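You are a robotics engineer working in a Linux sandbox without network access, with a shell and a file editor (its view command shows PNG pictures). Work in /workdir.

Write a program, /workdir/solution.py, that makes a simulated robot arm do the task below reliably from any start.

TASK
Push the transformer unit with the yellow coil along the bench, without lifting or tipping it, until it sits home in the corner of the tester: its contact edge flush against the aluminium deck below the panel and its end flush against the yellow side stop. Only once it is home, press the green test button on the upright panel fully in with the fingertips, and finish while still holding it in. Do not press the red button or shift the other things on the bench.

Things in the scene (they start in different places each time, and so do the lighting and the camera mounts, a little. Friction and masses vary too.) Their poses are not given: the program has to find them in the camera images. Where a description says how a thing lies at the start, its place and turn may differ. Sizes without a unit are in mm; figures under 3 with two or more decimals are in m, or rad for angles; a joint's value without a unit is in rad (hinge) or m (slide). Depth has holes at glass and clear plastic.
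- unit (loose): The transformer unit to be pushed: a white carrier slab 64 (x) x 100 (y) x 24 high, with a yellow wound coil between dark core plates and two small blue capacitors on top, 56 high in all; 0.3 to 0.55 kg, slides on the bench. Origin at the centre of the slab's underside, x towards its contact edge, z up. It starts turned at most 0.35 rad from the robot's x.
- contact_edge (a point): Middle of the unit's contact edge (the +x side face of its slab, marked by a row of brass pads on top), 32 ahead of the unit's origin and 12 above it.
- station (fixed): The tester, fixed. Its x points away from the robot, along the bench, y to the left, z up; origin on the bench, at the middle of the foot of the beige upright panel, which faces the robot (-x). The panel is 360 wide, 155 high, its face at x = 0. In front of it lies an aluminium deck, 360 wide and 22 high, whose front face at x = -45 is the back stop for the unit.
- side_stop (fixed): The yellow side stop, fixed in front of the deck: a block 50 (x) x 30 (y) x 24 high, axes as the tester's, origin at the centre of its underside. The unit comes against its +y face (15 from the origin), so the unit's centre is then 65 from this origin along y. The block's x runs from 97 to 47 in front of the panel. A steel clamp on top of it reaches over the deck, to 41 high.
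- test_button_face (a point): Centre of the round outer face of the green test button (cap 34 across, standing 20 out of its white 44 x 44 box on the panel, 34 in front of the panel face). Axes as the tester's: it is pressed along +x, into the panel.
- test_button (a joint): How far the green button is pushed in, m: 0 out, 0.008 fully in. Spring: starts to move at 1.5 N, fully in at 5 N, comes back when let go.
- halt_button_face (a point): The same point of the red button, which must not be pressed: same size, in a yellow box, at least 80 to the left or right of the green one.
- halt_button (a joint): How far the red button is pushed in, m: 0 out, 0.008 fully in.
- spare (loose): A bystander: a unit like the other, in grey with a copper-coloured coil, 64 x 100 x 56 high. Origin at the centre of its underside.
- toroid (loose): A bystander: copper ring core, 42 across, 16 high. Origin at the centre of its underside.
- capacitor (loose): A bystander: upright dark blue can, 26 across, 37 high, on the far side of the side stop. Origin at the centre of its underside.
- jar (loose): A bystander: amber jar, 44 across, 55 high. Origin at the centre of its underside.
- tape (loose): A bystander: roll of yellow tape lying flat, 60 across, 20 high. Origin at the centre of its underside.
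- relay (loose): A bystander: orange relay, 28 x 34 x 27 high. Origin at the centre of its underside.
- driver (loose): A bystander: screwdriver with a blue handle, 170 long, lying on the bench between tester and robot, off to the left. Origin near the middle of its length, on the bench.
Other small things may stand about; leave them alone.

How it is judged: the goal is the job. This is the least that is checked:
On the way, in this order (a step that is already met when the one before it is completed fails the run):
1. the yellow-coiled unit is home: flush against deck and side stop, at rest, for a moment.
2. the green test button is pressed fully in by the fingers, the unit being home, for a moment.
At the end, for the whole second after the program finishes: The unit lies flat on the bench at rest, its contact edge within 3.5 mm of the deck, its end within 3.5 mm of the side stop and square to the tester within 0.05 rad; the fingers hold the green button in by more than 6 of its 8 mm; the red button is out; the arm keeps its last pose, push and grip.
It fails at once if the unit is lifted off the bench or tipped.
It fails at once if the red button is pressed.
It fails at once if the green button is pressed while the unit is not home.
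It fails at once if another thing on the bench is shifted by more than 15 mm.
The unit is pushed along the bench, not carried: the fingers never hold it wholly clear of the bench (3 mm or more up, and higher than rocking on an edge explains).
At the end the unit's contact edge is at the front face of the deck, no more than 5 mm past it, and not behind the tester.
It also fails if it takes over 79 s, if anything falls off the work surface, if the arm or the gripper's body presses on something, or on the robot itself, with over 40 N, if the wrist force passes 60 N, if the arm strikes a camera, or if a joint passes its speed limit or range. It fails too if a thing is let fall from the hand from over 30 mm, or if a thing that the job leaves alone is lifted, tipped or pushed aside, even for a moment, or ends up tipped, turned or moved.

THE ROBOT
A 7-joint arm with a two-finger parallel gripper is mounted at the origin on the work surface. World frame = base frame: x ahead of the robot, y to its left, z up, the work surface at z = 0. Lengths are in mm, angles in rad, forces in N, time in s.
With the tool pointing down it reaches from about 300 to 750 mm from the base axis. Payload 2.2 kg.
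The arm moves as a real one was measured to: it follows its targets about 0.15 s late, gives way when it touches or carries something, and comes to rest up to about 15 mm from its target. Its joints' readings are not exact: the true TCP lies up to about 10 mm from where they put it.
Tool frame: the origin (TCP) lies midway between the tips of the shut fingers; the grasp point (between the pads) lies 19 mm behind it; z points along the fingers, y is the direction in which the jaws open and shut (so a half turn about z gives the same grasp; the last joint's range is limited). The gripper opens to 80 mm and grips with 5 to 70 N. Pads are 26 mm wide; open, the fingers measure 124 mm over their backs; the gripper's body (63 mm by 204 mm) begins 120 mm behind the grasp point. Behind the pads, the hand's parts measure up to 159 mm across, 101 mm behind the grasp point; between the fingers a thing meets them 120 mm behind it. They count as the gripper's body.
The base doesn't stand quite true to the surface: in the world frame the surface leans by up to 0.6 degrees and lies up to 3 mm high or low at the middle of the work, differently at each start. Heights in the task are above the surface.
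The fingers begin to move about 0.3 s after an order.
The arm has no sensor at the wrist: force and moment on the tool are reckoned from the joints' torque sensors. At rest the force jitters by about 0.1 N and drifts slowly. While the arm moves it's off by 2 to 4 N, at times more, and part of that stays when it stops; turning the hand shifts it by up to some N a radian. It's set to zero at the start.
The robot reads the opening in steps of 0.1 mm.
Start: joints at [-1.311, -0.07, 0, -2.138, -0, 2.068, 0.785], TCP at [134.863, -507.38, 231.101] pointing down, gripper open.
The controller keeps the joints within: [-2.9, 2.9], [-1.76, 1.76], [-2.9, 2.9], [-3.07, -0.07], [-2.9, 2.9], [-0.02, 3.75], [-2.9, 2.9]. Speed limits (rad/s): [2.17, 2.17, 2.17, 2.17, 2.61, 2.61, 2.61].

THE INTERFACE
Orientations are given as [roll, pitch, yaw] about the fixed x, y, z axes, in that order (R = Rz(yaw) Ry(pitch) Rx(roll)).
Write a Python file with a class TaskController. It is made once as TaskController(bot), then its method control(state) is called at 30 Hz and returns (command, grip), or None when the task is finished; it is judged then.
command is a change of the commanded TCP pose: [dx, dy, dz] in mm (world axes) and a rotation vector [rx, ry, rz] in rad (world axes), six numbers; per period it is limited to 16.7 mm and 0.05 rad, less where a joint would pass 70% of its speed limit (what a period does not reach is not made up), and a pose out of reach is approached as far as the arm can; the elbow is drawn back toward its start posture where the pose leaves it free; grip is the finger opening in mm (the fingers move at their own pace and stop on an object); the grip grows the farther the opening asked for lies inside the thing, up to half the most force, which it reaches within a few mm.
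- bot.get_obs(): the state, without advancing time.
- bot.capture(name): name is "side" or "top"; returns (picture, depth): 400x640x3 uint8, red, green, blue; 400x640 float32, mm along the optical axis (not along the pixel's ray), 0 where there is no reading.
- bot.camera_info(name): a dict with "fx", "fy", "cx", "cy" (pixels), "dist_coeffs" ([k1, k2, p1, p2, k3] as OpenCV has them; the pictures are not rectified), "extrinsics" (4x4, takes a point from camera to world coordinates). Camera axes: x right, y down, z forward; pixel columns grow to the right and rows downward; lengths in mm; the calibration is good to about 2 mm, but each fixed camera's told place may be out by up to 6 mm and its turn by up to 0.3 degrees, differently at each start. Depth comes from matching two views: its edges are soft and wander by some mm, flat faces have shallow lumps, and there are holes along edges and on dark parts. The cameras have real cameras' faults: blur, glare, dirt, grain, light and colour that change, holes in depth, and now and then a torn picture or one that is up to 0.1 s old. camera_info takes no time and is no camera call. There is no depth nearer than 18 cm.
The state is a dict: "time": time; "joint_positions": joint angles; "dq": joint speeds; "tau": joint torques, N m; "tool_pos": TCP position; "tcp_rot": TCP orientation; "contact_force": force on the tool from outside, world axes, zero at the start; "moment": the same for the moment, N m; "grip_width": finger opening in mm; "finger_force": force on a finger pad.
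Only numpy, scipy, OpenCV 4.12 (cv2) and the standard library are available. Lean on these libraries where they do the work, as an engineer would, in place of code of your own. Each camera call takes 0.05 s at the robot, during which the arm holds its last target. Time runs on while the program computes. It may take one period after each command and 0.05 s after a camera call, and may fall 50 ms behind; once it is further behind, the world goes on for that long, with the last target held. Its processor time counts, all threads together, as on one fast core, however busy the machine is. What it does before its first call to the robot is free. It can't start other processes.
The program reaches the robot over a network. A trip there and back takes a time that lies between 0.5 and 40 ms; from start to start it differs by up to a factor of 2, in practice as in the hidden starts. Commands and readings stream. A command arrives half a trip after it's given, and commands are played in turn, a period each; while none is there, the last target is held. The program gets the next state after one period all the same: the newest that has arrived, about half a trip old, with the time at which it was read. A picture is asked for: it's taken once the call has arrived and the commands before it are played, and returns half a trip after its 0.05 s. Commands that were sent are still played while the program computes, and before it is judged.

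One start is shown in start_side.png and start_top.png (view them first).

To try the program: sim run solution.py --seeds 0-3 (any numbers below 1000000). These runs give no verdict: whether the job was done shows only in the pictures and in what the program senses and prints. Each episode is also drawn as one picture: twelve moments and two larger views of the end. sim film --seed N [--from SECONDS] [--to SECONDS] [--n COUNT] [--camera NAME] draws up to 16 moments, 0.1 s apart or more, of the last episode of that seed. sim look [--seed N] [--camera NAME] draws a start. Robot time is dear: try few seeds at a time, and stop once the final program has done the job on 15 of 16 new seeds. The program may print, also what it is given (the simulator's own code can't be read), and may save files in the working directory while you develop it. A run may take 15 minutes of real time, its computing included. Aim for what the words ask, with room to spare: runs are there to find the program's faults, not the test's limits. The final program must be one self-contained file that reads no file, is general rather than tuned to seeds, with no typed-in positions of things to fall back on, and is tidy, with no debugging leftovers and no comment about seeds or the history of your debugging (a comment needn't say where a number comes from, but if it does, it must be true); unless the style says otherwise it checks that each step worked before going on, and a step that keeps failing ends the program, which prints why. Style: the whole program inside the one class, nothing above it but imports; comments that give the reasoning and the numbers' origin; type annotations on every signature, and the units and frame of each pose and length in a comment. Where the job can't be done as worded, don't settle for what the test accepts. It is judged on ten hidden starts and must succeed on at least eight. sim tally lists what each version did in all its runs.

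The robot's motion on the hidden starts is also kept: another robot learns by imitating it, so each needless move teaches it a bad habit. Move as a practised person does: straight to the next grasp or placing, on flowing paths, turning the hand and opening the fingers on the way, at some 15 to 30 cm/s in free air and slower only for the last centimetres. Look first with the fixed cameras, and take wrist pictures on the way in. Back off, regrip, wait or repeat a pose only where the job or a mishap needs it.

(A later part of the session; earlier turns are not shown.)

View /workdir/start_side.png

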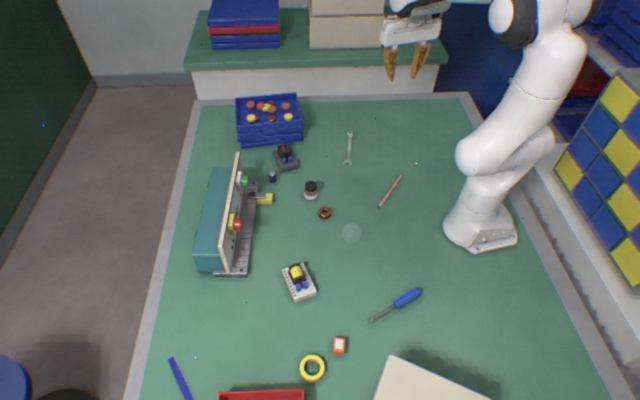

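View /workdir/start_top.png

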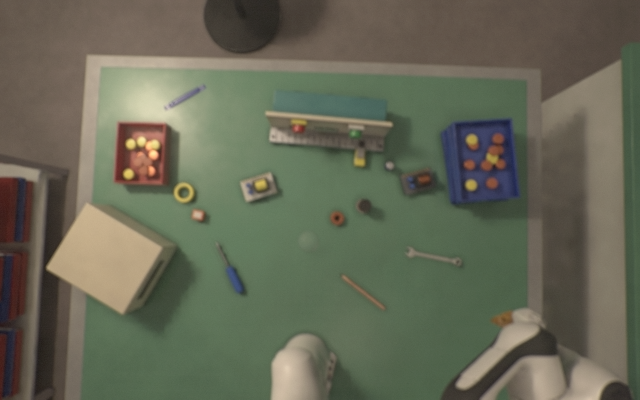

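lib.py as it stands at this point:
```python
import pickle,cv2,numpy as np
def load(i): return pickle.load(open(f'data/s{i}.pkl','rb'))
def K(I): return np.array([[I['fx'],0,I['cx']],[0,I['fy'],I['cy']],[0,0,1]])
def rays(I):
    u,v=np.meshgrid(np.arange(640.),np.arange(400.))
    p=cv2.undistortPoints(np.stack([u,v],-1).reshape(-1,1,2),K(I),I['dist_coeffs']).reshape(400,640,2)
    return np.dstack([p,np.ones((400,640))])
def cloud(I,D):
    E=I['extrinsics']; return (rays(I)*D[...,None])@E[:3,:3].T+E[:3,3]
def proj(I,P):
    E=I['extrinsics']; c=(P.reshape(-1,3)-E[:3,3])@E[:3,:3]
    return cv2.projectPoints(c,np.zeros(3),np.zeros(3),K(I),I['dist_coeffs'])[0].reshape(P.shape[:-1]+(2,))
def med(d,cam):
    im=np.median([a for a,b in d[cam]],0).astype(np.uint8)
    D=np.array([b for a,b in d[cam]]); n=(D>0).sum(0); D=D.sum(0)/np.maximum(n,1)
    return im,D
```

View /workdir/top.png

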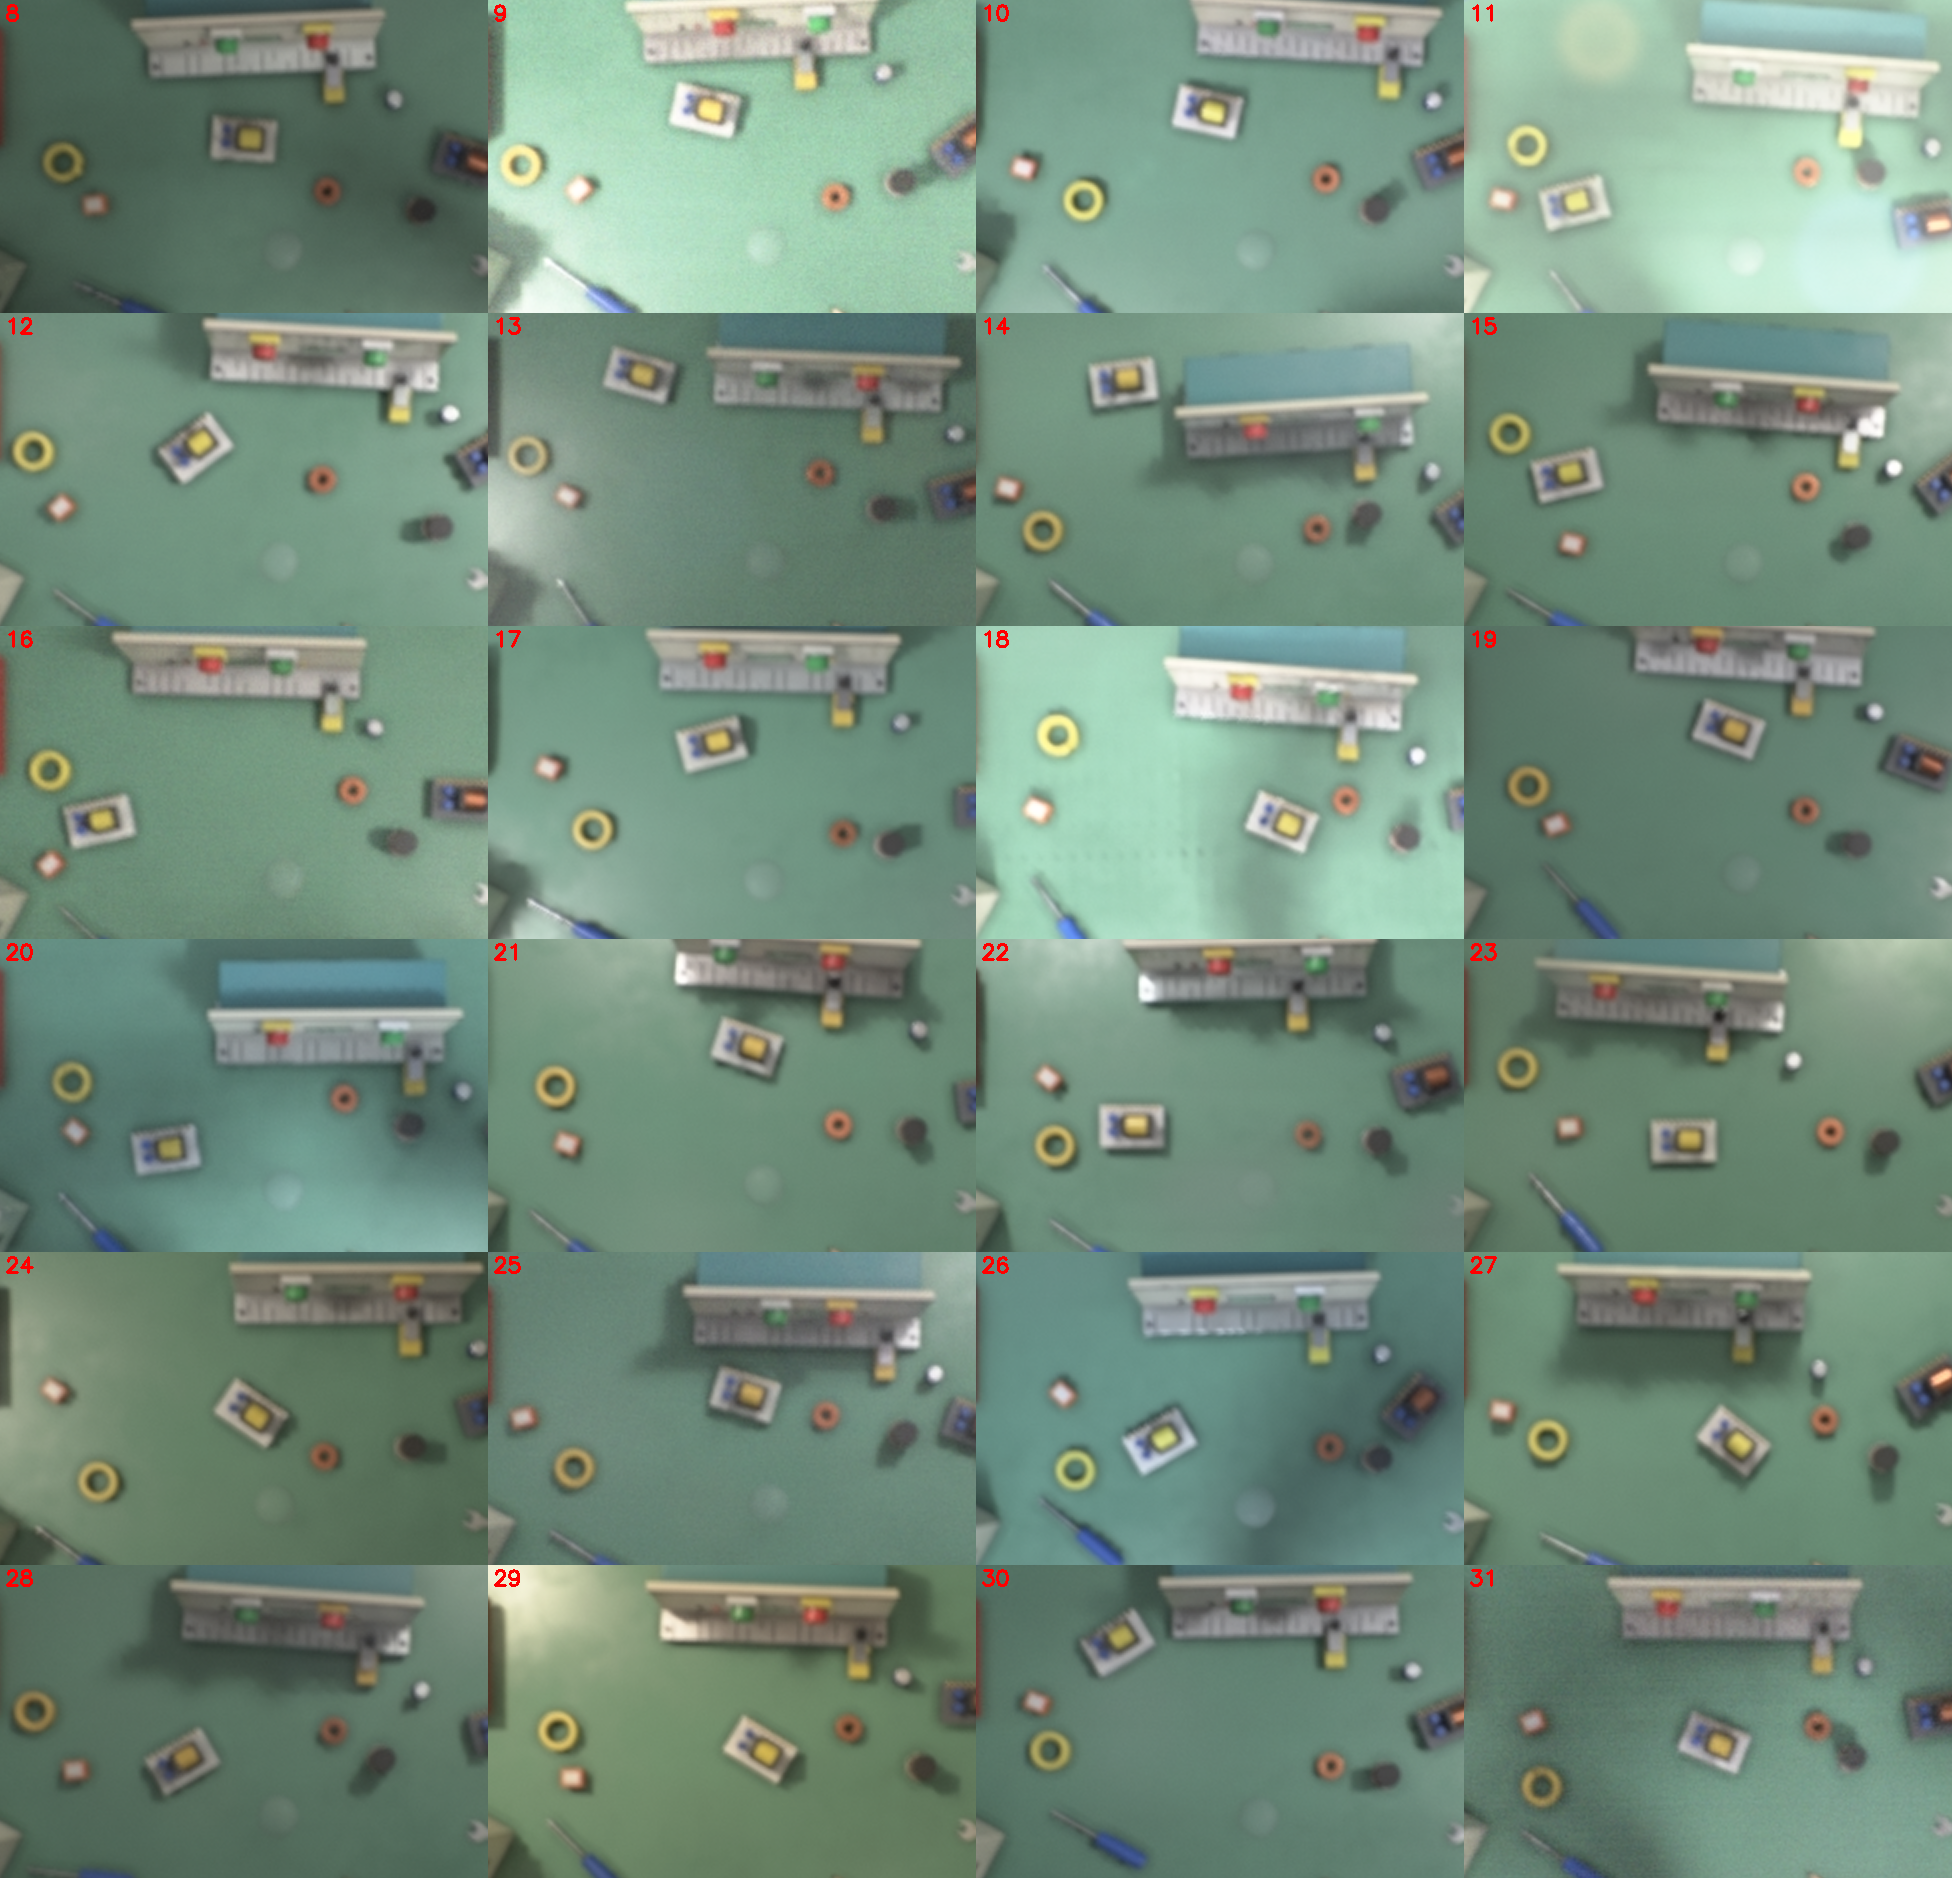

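```bash
cd /workdir; cat > exp1.py <<'E'
import numpy as np, pickle
from scipy.spatial.transform import Rotation as R
def ori(yaw,tilt): return R.from_euler('z',yaw)*R.from_euler('y',-tilt)*R.from_euler('x',np.pi)
class TaskController:
    def __init__(s, bot):
        s.bot=bot; s.g=None; s.log=[]; s.pics=[]; s.grip=80
    def mv(s,p,r,v=250):
        p=np.array(p,float); p0=s.p.copy(); r0=s.r; w=(r*r0.inv()).as_rotvec()
        n=int(max(np.linalg.norm(p-p0)/v,np.linalg.norm(w)/0.8)*30*1.5)+1
        for i in range(1,n+1):
            u=i/n; u=u*u*(3-2*u)
            pn=p0+(p-p0)*u; rn=R.from_rotvec(w*u)*r0
            c=np.r_[pn-s.p,(rn*s.r.inv()).as_rotvec()]; s.p=pn; s.r=rn
            yield c
    def wait(s,t):
        for i in range(int(t*30)): yield np.zeros(6)
    def pic(s,n=3):
        s.pics.append({'st':s.st,**{c:[s.bot.capture(c) for _ in range(n)] for c in ('top','side')},**{c+'_info':s.bot.camera_info(c) for c in ('top','side')}})
    def run(s):
        s.p=s.st['tool_pos'].copy(); s.r=R.from_euler('xyz',s.st['tcp_rot'])
        s.pic()
        yield from s.mv([480,-150,350],ori(0,0))
        yield from s.mv([470,330,520],ori(0,1.3))
        yield from s.wait(.6); s.pic()
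        yield from s.mv([470,330,520],ori(0,1.3)*R.from_euler('z',-1.57))
        yield from s.wait(.6); s.pic()
        s.grip=0
        yield from s.wait(1.2); s.pic()
        s.grip=74
        yield from s.mv([470,80,60],ori(-.66,.4))
        yield from s.wait(.8); s.pic()
        while s.st['contact_force'][2]<14 and s.p[2]>-35:
            s.p[2]-=.7; yield np.array([0,0,-.7,0,0,0])
        yield from s.wait(.4); s.pic()
        yield from s.mv([470,80,20],ori(-.66,.4),60)
        yield from s.wait(.5)
        yield from s.mv([470,-20,20],ori(-.66,.4),60)
        yield from s.wait(.5)
        yield from s.mv([500,-20,20],ori(-.66,.4),20)
        yield from s.wait(.5); s.pic()
    def control(s, st):
        s.st=st
        if s.g is None: s.g=s.run()
        c=next(s.g,None)
        s.log.append({**st,'p':s.p.copy(),'r':s.r.as_rotvec()})
        if c is None:
            pickle.dump((s.log,s.pics),open('/workdir/data/exp1.pkl','wb')); return None
        return c,s.grip
E
sim run exp1.py --seeds 10; python3 - <<'E'
import pickle,numpy as np
from scipy.spatial.transform import Rotation as R
np.set_printoptions(precision=1,suppress=True,linewidth=200)
log,pics=pickle.load(open('data/exp1.pkl','rb'))
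for l in log[::6]:
    print('%.2f'%l['time'],l['p'],l['tool_pos']-l['p'],(R.from_euler('xyz',l['tcp_rot'])*R.from_rotvec(l['r']).inv()).as_rotvec()*100,l['contact_force'],l['grip_width'])
E
```

```text
seed 10: stopped at 30.02 s: the program stopped with an error, or used up its computing time (30.02 s)
  peaks (forces smoothed over 0.04 s; joint_speed as a share of its limit): {'wrist_N': 17.88, 'joint_speed': 0.27}
  printed:
    Traceback (most recent call last):
      File "/workdir/exp1.py", line 47, in control
        pickle.dump((s.log,s.pics),open('/workdir/data/exp1.pkl','wb')); return None
        ~~~~~~~~~~~^^^^^^^^^^^^^^^^^^^^^^^^^^^^^^^^^^^^^^^^^^^^^^^^^^^^
    OSError: [Errno 27] File too large
seed 10 drawn, picture: /workdir/pics/film_33_10.png
1 run
Traceback (most recent call last):
  File "<stdin>", line 4, in <module>
_pickle.UnpicklingError: pickle data was truncated
```

```bash
cd /workdir; ls -la data/exp1.pkl; python3 - <<'E'
import pickle,numpy as np
from scipy.spatial.transform import Rotation as R
np.set_printoptions(precision=1,suppress=True,linewidth=200)
u=pickle._Unpickler(open('data/exp1.pkl','rb'))
try: u.load()
except Exception as e: print(e)
log=[v for v in u.memo.values() if isinstance(v,list) and len(v)>300][0]
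pics=[v for v in u.memo.values() if isinstance(v,dict) and 'st' in v and 'side_info' in v]
print(len(pics))
pickle.dump((log,pics),open('data/exp1b.pkl','wb'))
for l in log[::6]:
    print('%.2f'%l['time'],l['p'],l['tool_pos']-l['p'],(R.from_euler('xyz',l['tcp_rot'])*R.from_rotvec(l['r']).inv()).as_rotvec()*100,l['contact_force'],l['grip_width'])
E
```

View /workdir/pics/film_33_10.png

```text
-rw-r--r-- 1 agent agent 67108864 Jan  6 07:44 data/exp1.pkl

6
0.00 [ 134.9 -507.1  229.4] [-0.1 -0.1 -0. ] [ 0.  0. -0.] [0. 0. 0.] 80.514
0.57 [ 140.4 -501.5  231.3] [-5.6 -5.8 -1.9] [ 0.   0.  -2.1] [-0.   0.1  0.1] 80.514
0.78 [ 153.2 -488.2  235.8] [-13.8 -17.8  -6.3] [-0.   0.  -6.1] [-1.5 -0.7 -0.3] 80.136
0.97 [ 172.2 -468.6  242.4] [-16.2 -29.3 -10.2] [-0.4  0.1 -9.4] [-1.4 -1.3 -1.2] 80.00999999999999
1.18 [ 196.2 -443.7  250.9] [-20.4 -35.  -11.1] [ -0.7   0.3 -11.7] [-1.4 -1.2 -0.6] 80.00999999999999
1.38 [ 224.3 -414.6  260.7] [-24.7 -38.6 -11.3] [ -1.1   0.8 -13.3] [-1.2 -1.9 -0.1] 80.00999999999999
1.57 [ 255.3 -382.6  271.5] [-26.8 -40.8 -12. ] [ -1.3   1.  -14.6] [-1.6 -1.8 -0.9] 80.00999999999999
1.77 [ 288.  -348.7  282.9] [-27.7 -41.7 -12.2] [ -1.5   0.8 -15.4] [-0.5 -2.4  0.5] 80.00999999999999
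1.98 [ 321.3 -314.2  294.6] [-27.8 -41.1 -12. ] [ -1.8   0.4 -15.7] [-0.7 -0.2  0.2] 80.00999999999999
2.17 [ 354.2 -280.2  306.1] [-28.1 -38.9 -13.9] [ -2.2  -0.1 -15.6] [-1.2 -2.1  0. ] 80.00999999999999
2.38 [ 385.5 -247.8  317. ] [-27.5 -36.1 -13.9] [ -2.8  -0.8 -15.1] [-0.6 -2.7  0.7] 80.00999999999999
2.58 [ 414.1 -218.1  327. ] [-26.6 -32.5 -11.1] [ -3.3  -1.6 -14.1] [-0.4 -1.5  0.4] 80.00999999999999
2.77 [ 439.  -192.5  335.7] [-24.1 -28.   -8.9] [ -3.6  -2.3 -12.6] [-1.1 -1.3 -0.5] 80.00999999999999
2.98 [ 458.9 -171.8  342.6] [-18.6 -22.6  -8. ] [ -3.   -2.7 -10.7] [-0.2 -0.9  0.1] 80.00999999999999
3.17 [ 472.8 -157.5  347.5] [-11.7 -15.4  -6.3] [-2.  -3.  -8.2] [-0.5 -2.   0.9] 80.00999999999999
3.38 [ 479.5 -150.5  349.8] [-3.9 -6.7 -3.9] [-1.1 -3.1 -5.3] [ 0.2 -1.4  0.8] 80.00999999999999
3.58 [ 479.9 -147.4  350.9] [ 3.2 -1.7 -3. ] [-0.5 -2.2 -2.6] [ 0.9 -0.9 -0.8] 80.00999999999999
3.77 [ 479.7 -134.2  355.6] [  4.7 -13.2  -7.2] [-0.2  1.3 -1.9] [ 0.5 -2.5  0.3] 80.00999999999999
3.98 [ 479.2 -111.5  363.6] [  7.2 -26.3 -10.1] [-0.5  6.5  0. ] [ 1.5 -2.9 -0.2] 80.00999999999999
4.17 [478.6 -80.8 374.5] [  3.1 -32.6 -10.6] [-0.4 12.1  2.3] [-0.2 -2.7  0. ] 80.00999999999999
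4.38 [477.8 -43.7 387.7] [  1.8 -37.  -12. ] [-0.8 14.8  2.9] [ 1.1 -2.9 -0.6] 80.00999999999999
4.58 [476.9  -1.8 402.5] [  1.4 -40.8 -14.2] [-1.1 16.4  3.1] [-0.6 -2.8 -0. ] 80.00999999999999
4.78 [476.   43.3 418.5] [  1.  -42.8 -15.8] [-1.3 17.2  3.2] [-0.5 -0.8 -0.3] 80.00999999999999
4.97 [475.  90. 435.] [  0.7 -42.5 -17.5] [-1.9 17.5  3.1] [ 0.8 -1.  -0.7] 80.00999999999999
5.17 [474.  136.7 451.5] [  0.1 -41.5 -18.7] [-2.4 17.2  2.8] [ 0.9 -2.  -0.4] 80.00999999999999
5.38 [473.1 181.8 467.5] [ -0.7 -38.7 -19.3] [-2.4 16.4  2.7] [ 0.7 -1.8 -0.8] 80.00999999999999
5.58 [472.2 223.7 482.3] [ -1.7 -33.7 -19.6] [-1.5 15.4  2.8] [ 0.  -1.4 -0. ] 80.00999999999999
5.78 [471.4 260.8 495.5] [ -3.9 -26.5 -19.9] [-0.8 14.4  3.4] [ 0.3 -1.7  0.5] 80.00999999999999
5.97 [470.8 291.5 506.4] [ -5.5 -20.5 -20.2] [-0.5 13.   3.8] [ 2.1 -2.1 -0.7] 80.00999999999999
6.17 [470.3 314.2 514.4] [ -5.4 -16.5 -19.6] [-0.7 10.6  3.2] [ 1.6 -2.1  0.3] 80.00999999999999
6.38 [470.1 327.4 519.1] [ -4.9  -9.1 -15.4] [-1.   7.8  2.5] [ 1.2 -0.7  0.1] 80.00999999999999
6.58 [470. 330. 520.] [ -4.   -1.2 -10.8] [-1.3  4.5  1.7] [ 1.8 -2.   0.7] 80.00999999999999
6.78 [470. 330. 520.] [-3.3 -0.3 -8.7] [-1.6  3.1  0.9] [ 1.3 -2.5  0.3] 80.00999999999999
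6.97 [470. 330. 520.] [-3.3 -0.2 -8.8] [-1.9  2.6  0.5] [ 1.3 -2.3 -0.1] 80.00999999999999
7.57 [470. 330. 520.] [-2.7 -2.2 -6.8] [-2.1  1.6 -0.5] [ 1.3 -1.7  0.7] 80.00999999999999
7.77 [470. 330. 520.] [-2.5 -2.6 -6.3] [ 0.7  1.3 -1.5] [ 1.7 -1.9  0.3] 80.00999999999999
7.97 [470. 330. 520.] [-1.9 -4.5 -4.4] [ 4.4  0.4 -3.3] [ 1.  -1.6  0.4] 80.00999999999999
8.17 [470. 330. 520.] [-1.3 -5.4 -2.9] [ 9.1 -0.5 -5.2] [ 1.2 -0.8  0.7] 80.00999999999999
8.37 [470. 330. 520.] [-1.7 -5.2 -2.3] [13.5 -1.  -6.3] [ 1.9 -1.1  1.1] 80.00999999999999
8.57 [470. 330. 520.] [-1.6 -4.9 -1.6] [16.1 -1.3 -6.7] [ 1.2 -1.8  0.6] 80.00999999999999
8.77 [470. 330. 520.] [-1.5 -4.1 -1.3] [17.9 -1.4 -6.6] [ 0.1 -1.7  0.5] 80.00999999999999
8.97 [470. 330. 520.] [-1.3 -2.8 -0.9] [19.1 -1.5 -6.2] [ 1.3 -2.4  0.8] 80.00999999999999
9.17 [470. 330. 520.] [-1.3 -1.2 -0.6] [19.7 -1.6 -5.4] [ 1.4 -3.2  0.4] 80.00999999999999
9.37 [470. 330. 520.] [-1.2  0.4 -0.6] [19.7 -1.6 -4.5] [ 2.7 -2.3 -0.9] 80.00999999999999
9.57 [470. 330. 520.] [-1.3  0.7 -1. ] [18.7 -1.3 -4.1] [ 1.8 -2.  -0.4] 80.00999999999999
9.77 [470. 330. 520.] [-1.6  0.9 -1.3] [17.1 -1.1 -3.5] [ 1.7 -1.7  2. ] 80.00999999999999
9.97 [470. 330. 520.] [-1.6  1.  -1.7] [14.8 -0.9 -2.8] [ 2.  -1.3  2.5] 80.00999999999999
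10.17 [470. 330. 520.] [-1.6  1.2 -2. ] [11.7 -0.7 -1.9] [ 1.3 -2.   1.2] 80.00999999999999
10.37 [470. 330. 520.] [-1.6  1.5 -2.4] [ 8.  -0.5 -0.8] [ 1.7 -0.5  1.8] 80.00999999999999
10.57 [470. 330. 520.] [-1.5  1.8 -2.8] [ 4.2 -0.3  0.3] [ 1.5 -0.7  0.8] 80.00999999999999
10.77 [470. 330. 520.] [-1.4  2.  -3.1] [ 2.9 -0.3  0.7] [ 1.7 -0.9  1.8] 80.00999999999999
10.97 [470. 330. 520.] [-1.4  2.  -3. ] [ 2.6 -0.3  0.8] [ 1.6 -1.1  2.4] 80.00999999999999
11.56 [470. 330. 520.] [-1.3  2.1 -3.2] [ 2.3 -0.2  0.9] [ 1.5 -1.2  2. ] 80.00999999999999
11.76 [470. 330. 520.] [-1.3  2.  -3.1] [ 2.2 -0.2  0.9] [ 1.5 -1.1  2.1] 80.00999999999999
11.96 [470. 330. 520.] [-1.4  1.9 -3. ] [ 2.  -0.2  1. ] [ 1.4 -0.9  1.9] 69.17399999999999
12.16 [470. 330. 520.] [-1.4  1.9 -3.1] [ 1.8 -0.1  1. ] [ 1.6 -0.8  2.1] 49.391999999999996
12.36 [470. 330. 520.] [-1.4  1.9 -3.1] [ 1.5 -0.1  1.1] [ 1.8 -1.2  2. ] 29.357999999999997
12.56 [470. 330. 520.] [-1.4  1.9 -3.1] [ 1.3 -0.   1.2] [ 1.6 -1.2  2.2] 9.324
13.14 [470.  329.6 519.2] [-1.4  2.4 -2.6] [0.8 0.  1.6] [ 1.8 -1.1  2.5] 0.504
13.34 [470.  326.3 513.2] [-1.2  5.2  3.1] [-1.3 -0.3  3.5] [ 1.6 -1.   2. ] 0.504
13.54 [470.  320.1 501.7] [ 0.1  8.4 11.3] [-4.2 -0.4  6.2] [ 2.1 -0.3  3.6] 11.34
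13.74 [470.  311.2 485.4] [ 0.4 13.4 15.3] [-6.2  0.   8.7] [ 2.2 -1.   2.7] 31.122
13.94 [470.  300.  464.9] [-1.2 17.4 18. ] [-8.1  0.  10.9] [ 2.5 -1.3  3. ] 51.156
14.14 [470.  286.9 440.7] [-0.7 19.2 22.3] [-9.9 -0.5 12.6] [ 2.3 -0.9  2.2] 70.812
14.34 [470.  272.2 413.6] [-0.5 20.2 26. ] [-11.3  -0.9  13.7] [1.8 0.1 2.5] 73.962
14.54 [470.  256.1 384.1] [-0.7 20.6 29.2] [-12.4  -1.2  14.6] [ 1.8 -1.8  2. ] 73.962
14.74 [470.  239.1 352.8] [-0.5 20.5 32. ] [-13.2  -1.5  15.3] [ 0.6 -0.6  1.6] 73.962
14.94 [470.  221.5 320.3] [-0.2 20.2 34.3] [-13.7  -1.8  15.8] [ 0.4 -1.2  1.5] 73.962
15.14 [470.  203.5 287.2] [ 0.2 19.5 35.9] [-14.   -2.   16.2] [ 1.1 -2.5  1.1] 73.962
15.34 [470.  185.6 254.2] [ 0.6 18.4 36.8] [-14.   -2.2  16.3] [ 1.5 -2.2  0.8] 73.962
15.54 [470.  168.  221.9] [ 0.3 15.6 37.3] [-14.3  -2.2  15.6] [ 0.7 -2.9  1.7] 73.962
15.74 [470.  151.1 190.9] [-1.3 11.  37.6] [-15.   -1.8  14.2] [ 0.8 -2.8  1.7] 73.962
15.94 [470.  135.3 161.7] [-2.9  7.8 36.3] [-15.2  -1.2  12.8] [ 0.9 -2.6  1.6] 73.962
16.14 [470.  120.8 135. ] [-4.3  6.6 33. ] [-14.   -0.6  11.5] [-0.  -1.6  0.1] 73.962
16.34 [470.  107.9 111.4] [-4.9  4.8 30.4] [-12.8  -0.3  10.1] [ 0.4 -1.2  0.1] 73.962
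16.54 [470.   97.2  91.6] [-4.6  2.  27.1] [-11.6  -0.2   8.7] [-0.8 -2.   0.4] 73.962
16.74 [470.   88.7  76. ] [-5.  -0.4 21.7] [-9.9  0.2  7.2] [-0.2 -1.2  0.8] 73.962
16.94 [470.   82.9  65.4] [-6.3 -3.2 14.6] [-7.6  0.7  5.3] [ 0.2 -1.1  0.9] 73.962
17.14 [470.   80.2  60.3] [-6.1 -6.6  7.5] [-5.   1.2  3.1] [-0.7 -2.  -0.1] 73.962
17.34 [470.  80.  60.] [-6.  -6.8  1.3] [-2.8  1.7  1.2] [-0.6 -1.6 -0.2] 73.962
17.54 [470.  80.  60.] [-5.8 -5.4  0.2] [-2.2  1.7  0.8] [-0.8 -1.9 -0.6] 73.962
17.74 [470.  80.  60.] [-5.7 -4.8  0.5] [-2.1  1.7  0.8] [-0.5 -2.  -0.7] 73.962
17.94 [470.  80.  60.] [-5.6 -4.9  0.6] [-2.1  1.6  0.8] [-0.5 -2.1 -0.8] 73.962
18.52 [470.   80.   57.2] [-5.5 -4.5  3.7] [-2.   1.5  0.8] [-0.6 -1.9 -1. ] 73.962
18.73 [470.  80.  53.] [-5.7 -5.5  6.5] [-2.3  1.3  0.8] [-1.1 -2.1 -0.7] 73.962
18.93 [470.   80.   48.8] [-6.9 -6.   6.3] [-2.5  1.5  0.7] [-2.  -1.4 -0.2] 73.962
19.12 [470.   80.   44.6] [-6.8 -6.1  6.2] [-2.5  1.5  0.7] [-1.  -1.5  0.2] 73.962
19.32 [470.   80.   40.4] [-6.7 -6.1  6.2] [-2.5  1.5  0.7] [-1.  -0.8  1.2] 73.962
19.52 [470.   80.   36.2] [-6.7 -6.   6.2] [-2.5  1.5  0.7] [-0.9 -2.   0.5] 73.962
19.73 [470.  80.  32.] [-6.6 -6.   6.3] [-2.5  1.5  0.7] [-0.6 -1.9  0. ] 73.962
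19.93 [470.   80.   27.8] [-6.6 -6.   6.3] [-2.5  1.5  0.7] [-1.4 -1.8  0.4] 73.962
20.12 [470.   80.   23.6] [-6.5 -6.   6.4] [-2.5  1.5  0.7] [-0.4 -1.2  0.8] 73.962
20.32 [470.   80.   19.4] [-6.5 -6.   6.4] [-2.5  1.5  0.7] [-0.8 -1.2  1.1] 73.962
20.52 [470.   80.   15.2] [-6.4 -6.   6.5] [-2.5  1.5  0.6] [-0.3 -1.4  1.4] 73.962
20.73 [470.  80.  11.] [-6.4 -6.   6.5] [-2.6  1.5  0.6] [-1.1 -1.5  1.2] 73.962
20.93 [470.   80.    6.8] [-6.3 -6.   6.6] [-2.6  1.4  0.6] [-0.8 -2.1  0.6] 73.962
21.12 [470.   80.    2.6] [-6.1 -6.   6.7] [-2.6  1.4  0.6] [-1.3 -1.7  2.2] 73.962
21.32 [470.   80.   -1.6] [-5.1 -5.9  9.8] [-2.7  0.8  0.7] [-2.9 -2.4  5.5] 73.962
21.52 [470.   80.   -5.8] [-5.  -5.9 13.1] [-2.8  0.3  0.8] [-4.5 -2.2  9.1] 73.962
21.73 [470.  80. -10.] [-4.8 -5.9 16.7] [-2.9 -0.3  0.8] [-6.5 -2.5 13.5] 73.962
21.93 [470.  80. -10.] [-4.5 -5.8 16.3] [-3.  -0.8  0.9] [-8.  -2.6 16.3] 73.962
22.12 [470.  80. -10.] [-4.4 -5.8 16.4] [-3.  -0.9  0.9] [-7.8 -2.7 16.6] 73.962
22.72 [470.   80.   -4.9] [-4.2 -5.8 11.3] [-3. -1.  1.] [-7.8 -2.6 16.2] 73.962
22.92 [470.  80.   6.] [-2.9 -5.7  1. ] [-2.9 -1.2  0.9] [-5.4 -2.4 10.6] 73.962
23.12 [470.   80.   16.4] [-1.5 -4.9 -8.2] [-2.1 -0.9 -0.6] [-2.4 -2.2  3.2] 73.962
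23.32 [470.  80.  20.] [ 0.4 -2.8 -7.8] [-1.5 -0.2 -0.8] [-0.9 -2.  -1. ] 73.962
23.52 [470.  80.  20.] [ 2.9 -1.2 -3.1] [-1.2 -0.5 -0.5] [-0.7 -2.3 -0.5] 73.962
23.72 [470.  80.  20.] [ 2.6 -1.6 -3.1] [-1.2 -0.5 -0.6] [-0.2 -1.9 -0.9] 73.962
23.92 [470.   79.2  20. ] [ 2.5 -0.9 -3.2] [-1.3 -0.4 -0.6] [-0.1 -1.8 -0.9] 73.962
24.12 [470.   75.3  20. ] [ 2.5  2.1 -3.3] [-1.4 -0.4 -0.7] [-0.1 -1.6 -0.5] 73.962
24.32 [470.   68.6  20. ] [ 2.3  3.8 -3.8] [-1.8 -0.1 -1.1] [ 0.3 -1.7 -0.2] 73.962
24.52 [470.   59.7  20. ] [ 1.8  5.  -4.3] [-2.2  0.3 -1.6] [ 0.2 -1.1 -0.3] 73.962
24.72 [470.   49.3  20. ] [ 1.1  7.1 -4.3] [-2.2  0.6 -2.2] [-0.2 -0.5  0.6] 73.962
24.92 [470.   37.9  20. ] [ 0.6  8.6 -4.3] [-2.3  0.7 -2.4] [-0.6 -0.4  0.1] 73.962
25.12 [470.   26.1  20. ] [ 0.7  8.7 -4.2] [-2.3  0.8 -2.5] [-0.1 -0.  -0.5] 73.962
25.32 [470.   14.4  20. ] [ 0.7  8.2 -4.3] [-2.3  0.8 -2.5] [ 0.6 -1.6 -0.8] 73.962
25.52 [470.    3.6  20. ] [ 0.7  7.4 -4.3] [-2.2  0.8 -2.5] [-0.2 -0.1 -0.3] 73.962
25.72 [470.   -5.8  20. ] [ 0.7  6.  -4.2] [-2.2  0.8 -2.4] [-1.  -0.7 -0.5] 73.962
25.92 [470.  -13.3  20. ] [ 0.7  4.2 -4.3] [-2.2  0.8 -2.4] [-0.7 -0.4 -0.3] 73.962
26.12 [470.  -18.2  20. ] [ 0.8  1.8 -4.2] [-2.1  0.8 -2.4] [-0.2 -0.7 -0.9] 73.962
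26.32 [470. -20.  20.] [ 0.8 -1.  -4.2] [-2.1  0.8 -2.3] [ 0.8 -1.1 -0.8] 73.962
26.52 [470. -20.  20.] [ 0.8 -2.7 -4.1] [-2.   0.8 -2.3] [ 0.8 -1.1 -0.6] 73.962
26.72 [470. -20.  20.] [ 0.8 -2.7 -4.1] [-2.   0.8 -2.2] [ 0.7 -0.9 -0.7] 73.962
26.92 [470.2 -20.   20. ] [ 0.6 -3.  -4.1] [-1.9  0.7 -2.2] [ 0.5 -1.2 -0.6] 73.962
27.12 [471.4 -20.   20. ] [-0.6 -3.4 -4.1] [-1.9  0.7 -2.3] [ 0.3 -1.  -0.8] 73.962
27.32 [473.7 -20.   20. ] [-2.9 -3.4 -4.1] [-1.8  0.8 -2.2] [ 0.4 -0.9 -0.6] 73.962
27.52 [476.8 -20.   20. ] [-5.9 -3.4 -4.1] [-1.8  0.8 -2. ] [ 0.3 -0.8 -0.7] 73.962
27.72 [480.4 -20.   20. ] [-7.4 -3.5 -2.9] [-1.9  0.5 -1.7] [ 0.2 -1.3 -0.8] 73.962
27.92 [484.3 -20.   20. ] [-7.5 -3.7 -0.7] [-2.   0.1 -1.2] [-0.2 -1.8 -0.8] 73.962
28.12 [488.3 -20.   20. ] [-7.8 -3.6  1.4] [-2.  -0.3 -1. ] [ 0.2 -1.5 -0.1] 73.962
28.32 [492. -20.  20.] [-8.  -3.4  2.9] [-1.9 -0.5 -0.9] [-0.  -1.6  0.2] 73.962
28.52 [495.3 -20.   20. ] [-7.7 -3.3  2.7] [-1.9 -0.5 -0.9] [-0.1 -0.9  0.5] 73.962
28.72 [497.9 -20.   20. ] [-6.9 -3.1  2.4] [-1.8 -0.4 -0.9] [-0.5 -0.4 -0.5] 73.962
28.92 [499.5 -20.   20. ] [-5.9 -3.   2.2] [-1.8 -0.4 -0.9] [-0.6 -0.8 -0.7] 73.962
29.12 [500. -20.  20.] [-4.8 -3.1  2.1] [-1.7 -0.4 -0.9] [-0.9 -1.4 -0.6] 73.962
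29.32 [500. -20.  20.] [-4.3 -3.1  1.9] [-1.7 -0.4 -0.9] [-0.9 -1.5 -0.3] 73.962
29.52 [500. -20.  20.] [-4.3 -3.1  1.8] [-1.7 -0.3 -0.9] [-0.8 -1.5 -0.3] 73.962
```

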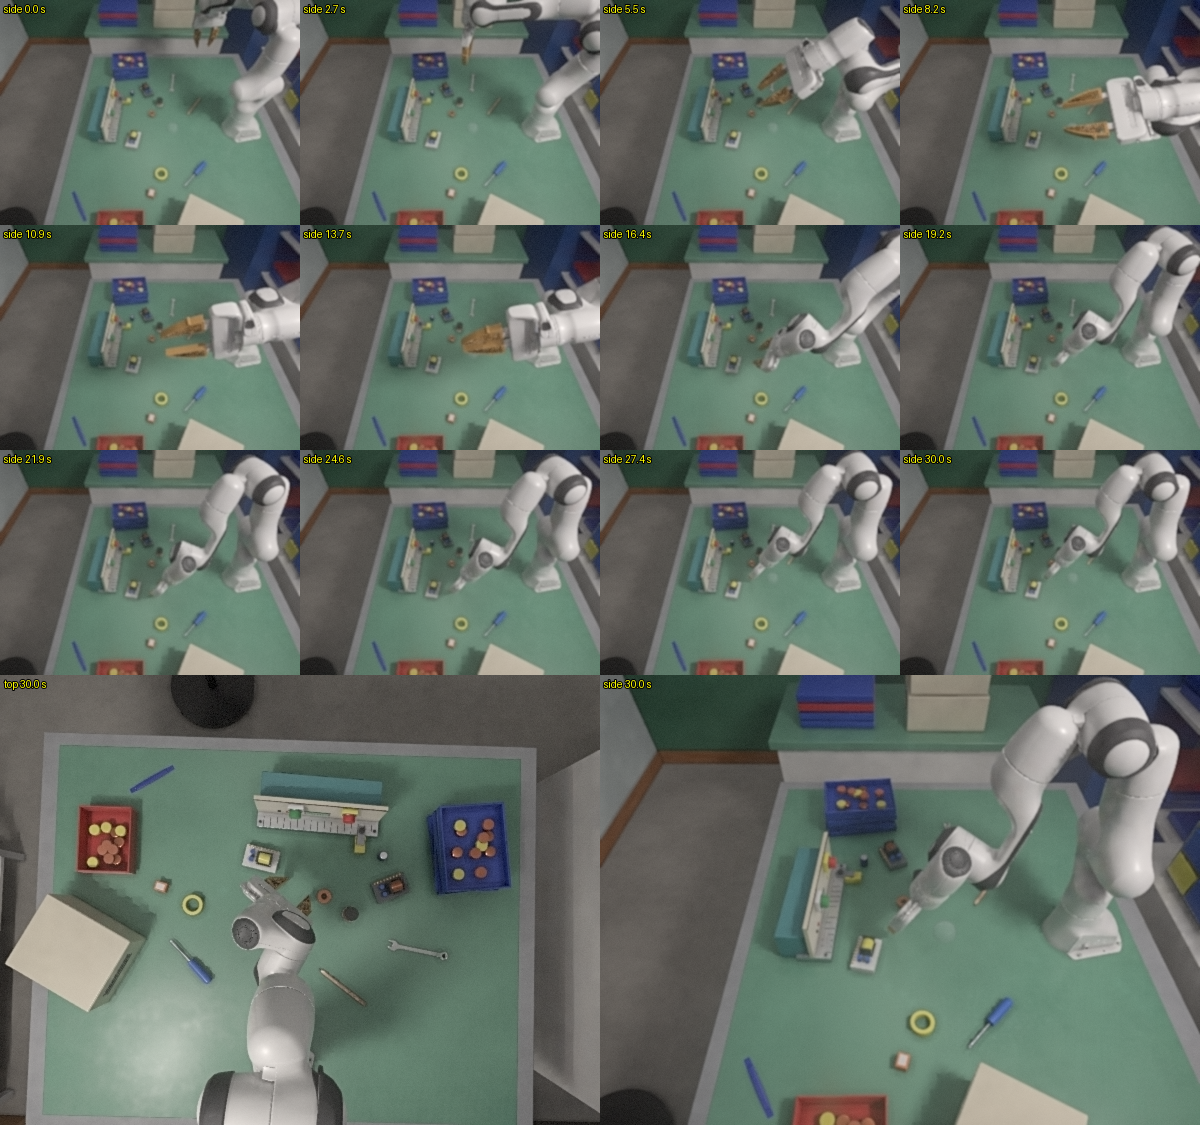

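```bash
cd /workdir; cat > v4.py <<'E'
from lib import *
from scipy.spatial.transform import Rotation as R
log,pics=pickle.load(open('data/exp1b.pkl','rb'))
T=[]
for k,p in enumerate(pics[:6]):
    st=p['st']; Rm=R.from_euler('xyz',st['tcp_rot']).as_matrix(); print(st['tool_pos'],st['grip_width'],st['joint_positions'])
    for cam in ('top','side'):
        im,D=med(p,cam); I=p[cam+'_info']
        c=proj(I,(st['tool_pos']-Rm[:,2]*50)[None])[0]
        s=5 if k in(1,2,3) and cam=='side' else 6
        M=np.array([[s,0,250-s*c[0]],[0,s,250-s*c[1]]])
        o=cv2.warpAffine(im[...,::-1].copy(),M,(500,500),flags=cv2.INTER_CUBIC)
        w=st['grip_width']/2
        for sg in(-1,1):
            for x in (-13,13):
              for z in (0,-20,-40,-60,-80,-100):
                q=proj(I,(st['tool_pos']+Rm@[x,sg*w,z])[None])[0]; q=M@[*q,1]
                cv2.circle(o,(int(q[0]),int(q[1])),2,(255,0,0) if x>0 else (0,0,255),-1)
        T.append(o)
cv2.imwrite('f.png',np.vstack([np.hstack(T[i:i+4]) for i in (0,4,8)]))
E
python3 v4.py
```

View /workdir/f.png

```text
[ 134.82811034 -507.2217668   229.40304741] 80.514 [-1.31099754e+00 -6.65773007e-02  4.51546870e-06 -2.13767972e+00
  1.27091378e-05  2.06800190e+00  7.84985835e-01]
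[466.90220376 329.23789388 511.77707012] 80.00999999999999 [-0.29771054 -1.05571935  0.94287958 -2.5364065  -0.00326478  2.88491635
  1.59291621]
[468.60253497 331.99029616 517.02408123] 80.00999999999999 [-0.05642879 -0.82260415  0.71136515 -2.48625608 -0.8298241   2.79816859
  0.66244095]
[468.58837799 331.86310281 516.84120726] 0.7559999999999999 [-0.03802022 -0.81013906  0.69799605 -2.48260046 -0.85330504  2.78605822
  0.66247087]
[464.47749839  75.14646317  60.71665449] 73.962 [-0.33416935 -0.01678309  0.57227157 -2.64776347 -0.88847176  2.73142744
  2.4782873 ]
[465.63959411  74.18712756   6.35314544] 73.962 [ 0.14781482  0.16047497  0.05773031 -2.58902975 -1.25510732  2.78554799
  2.82347023]
```

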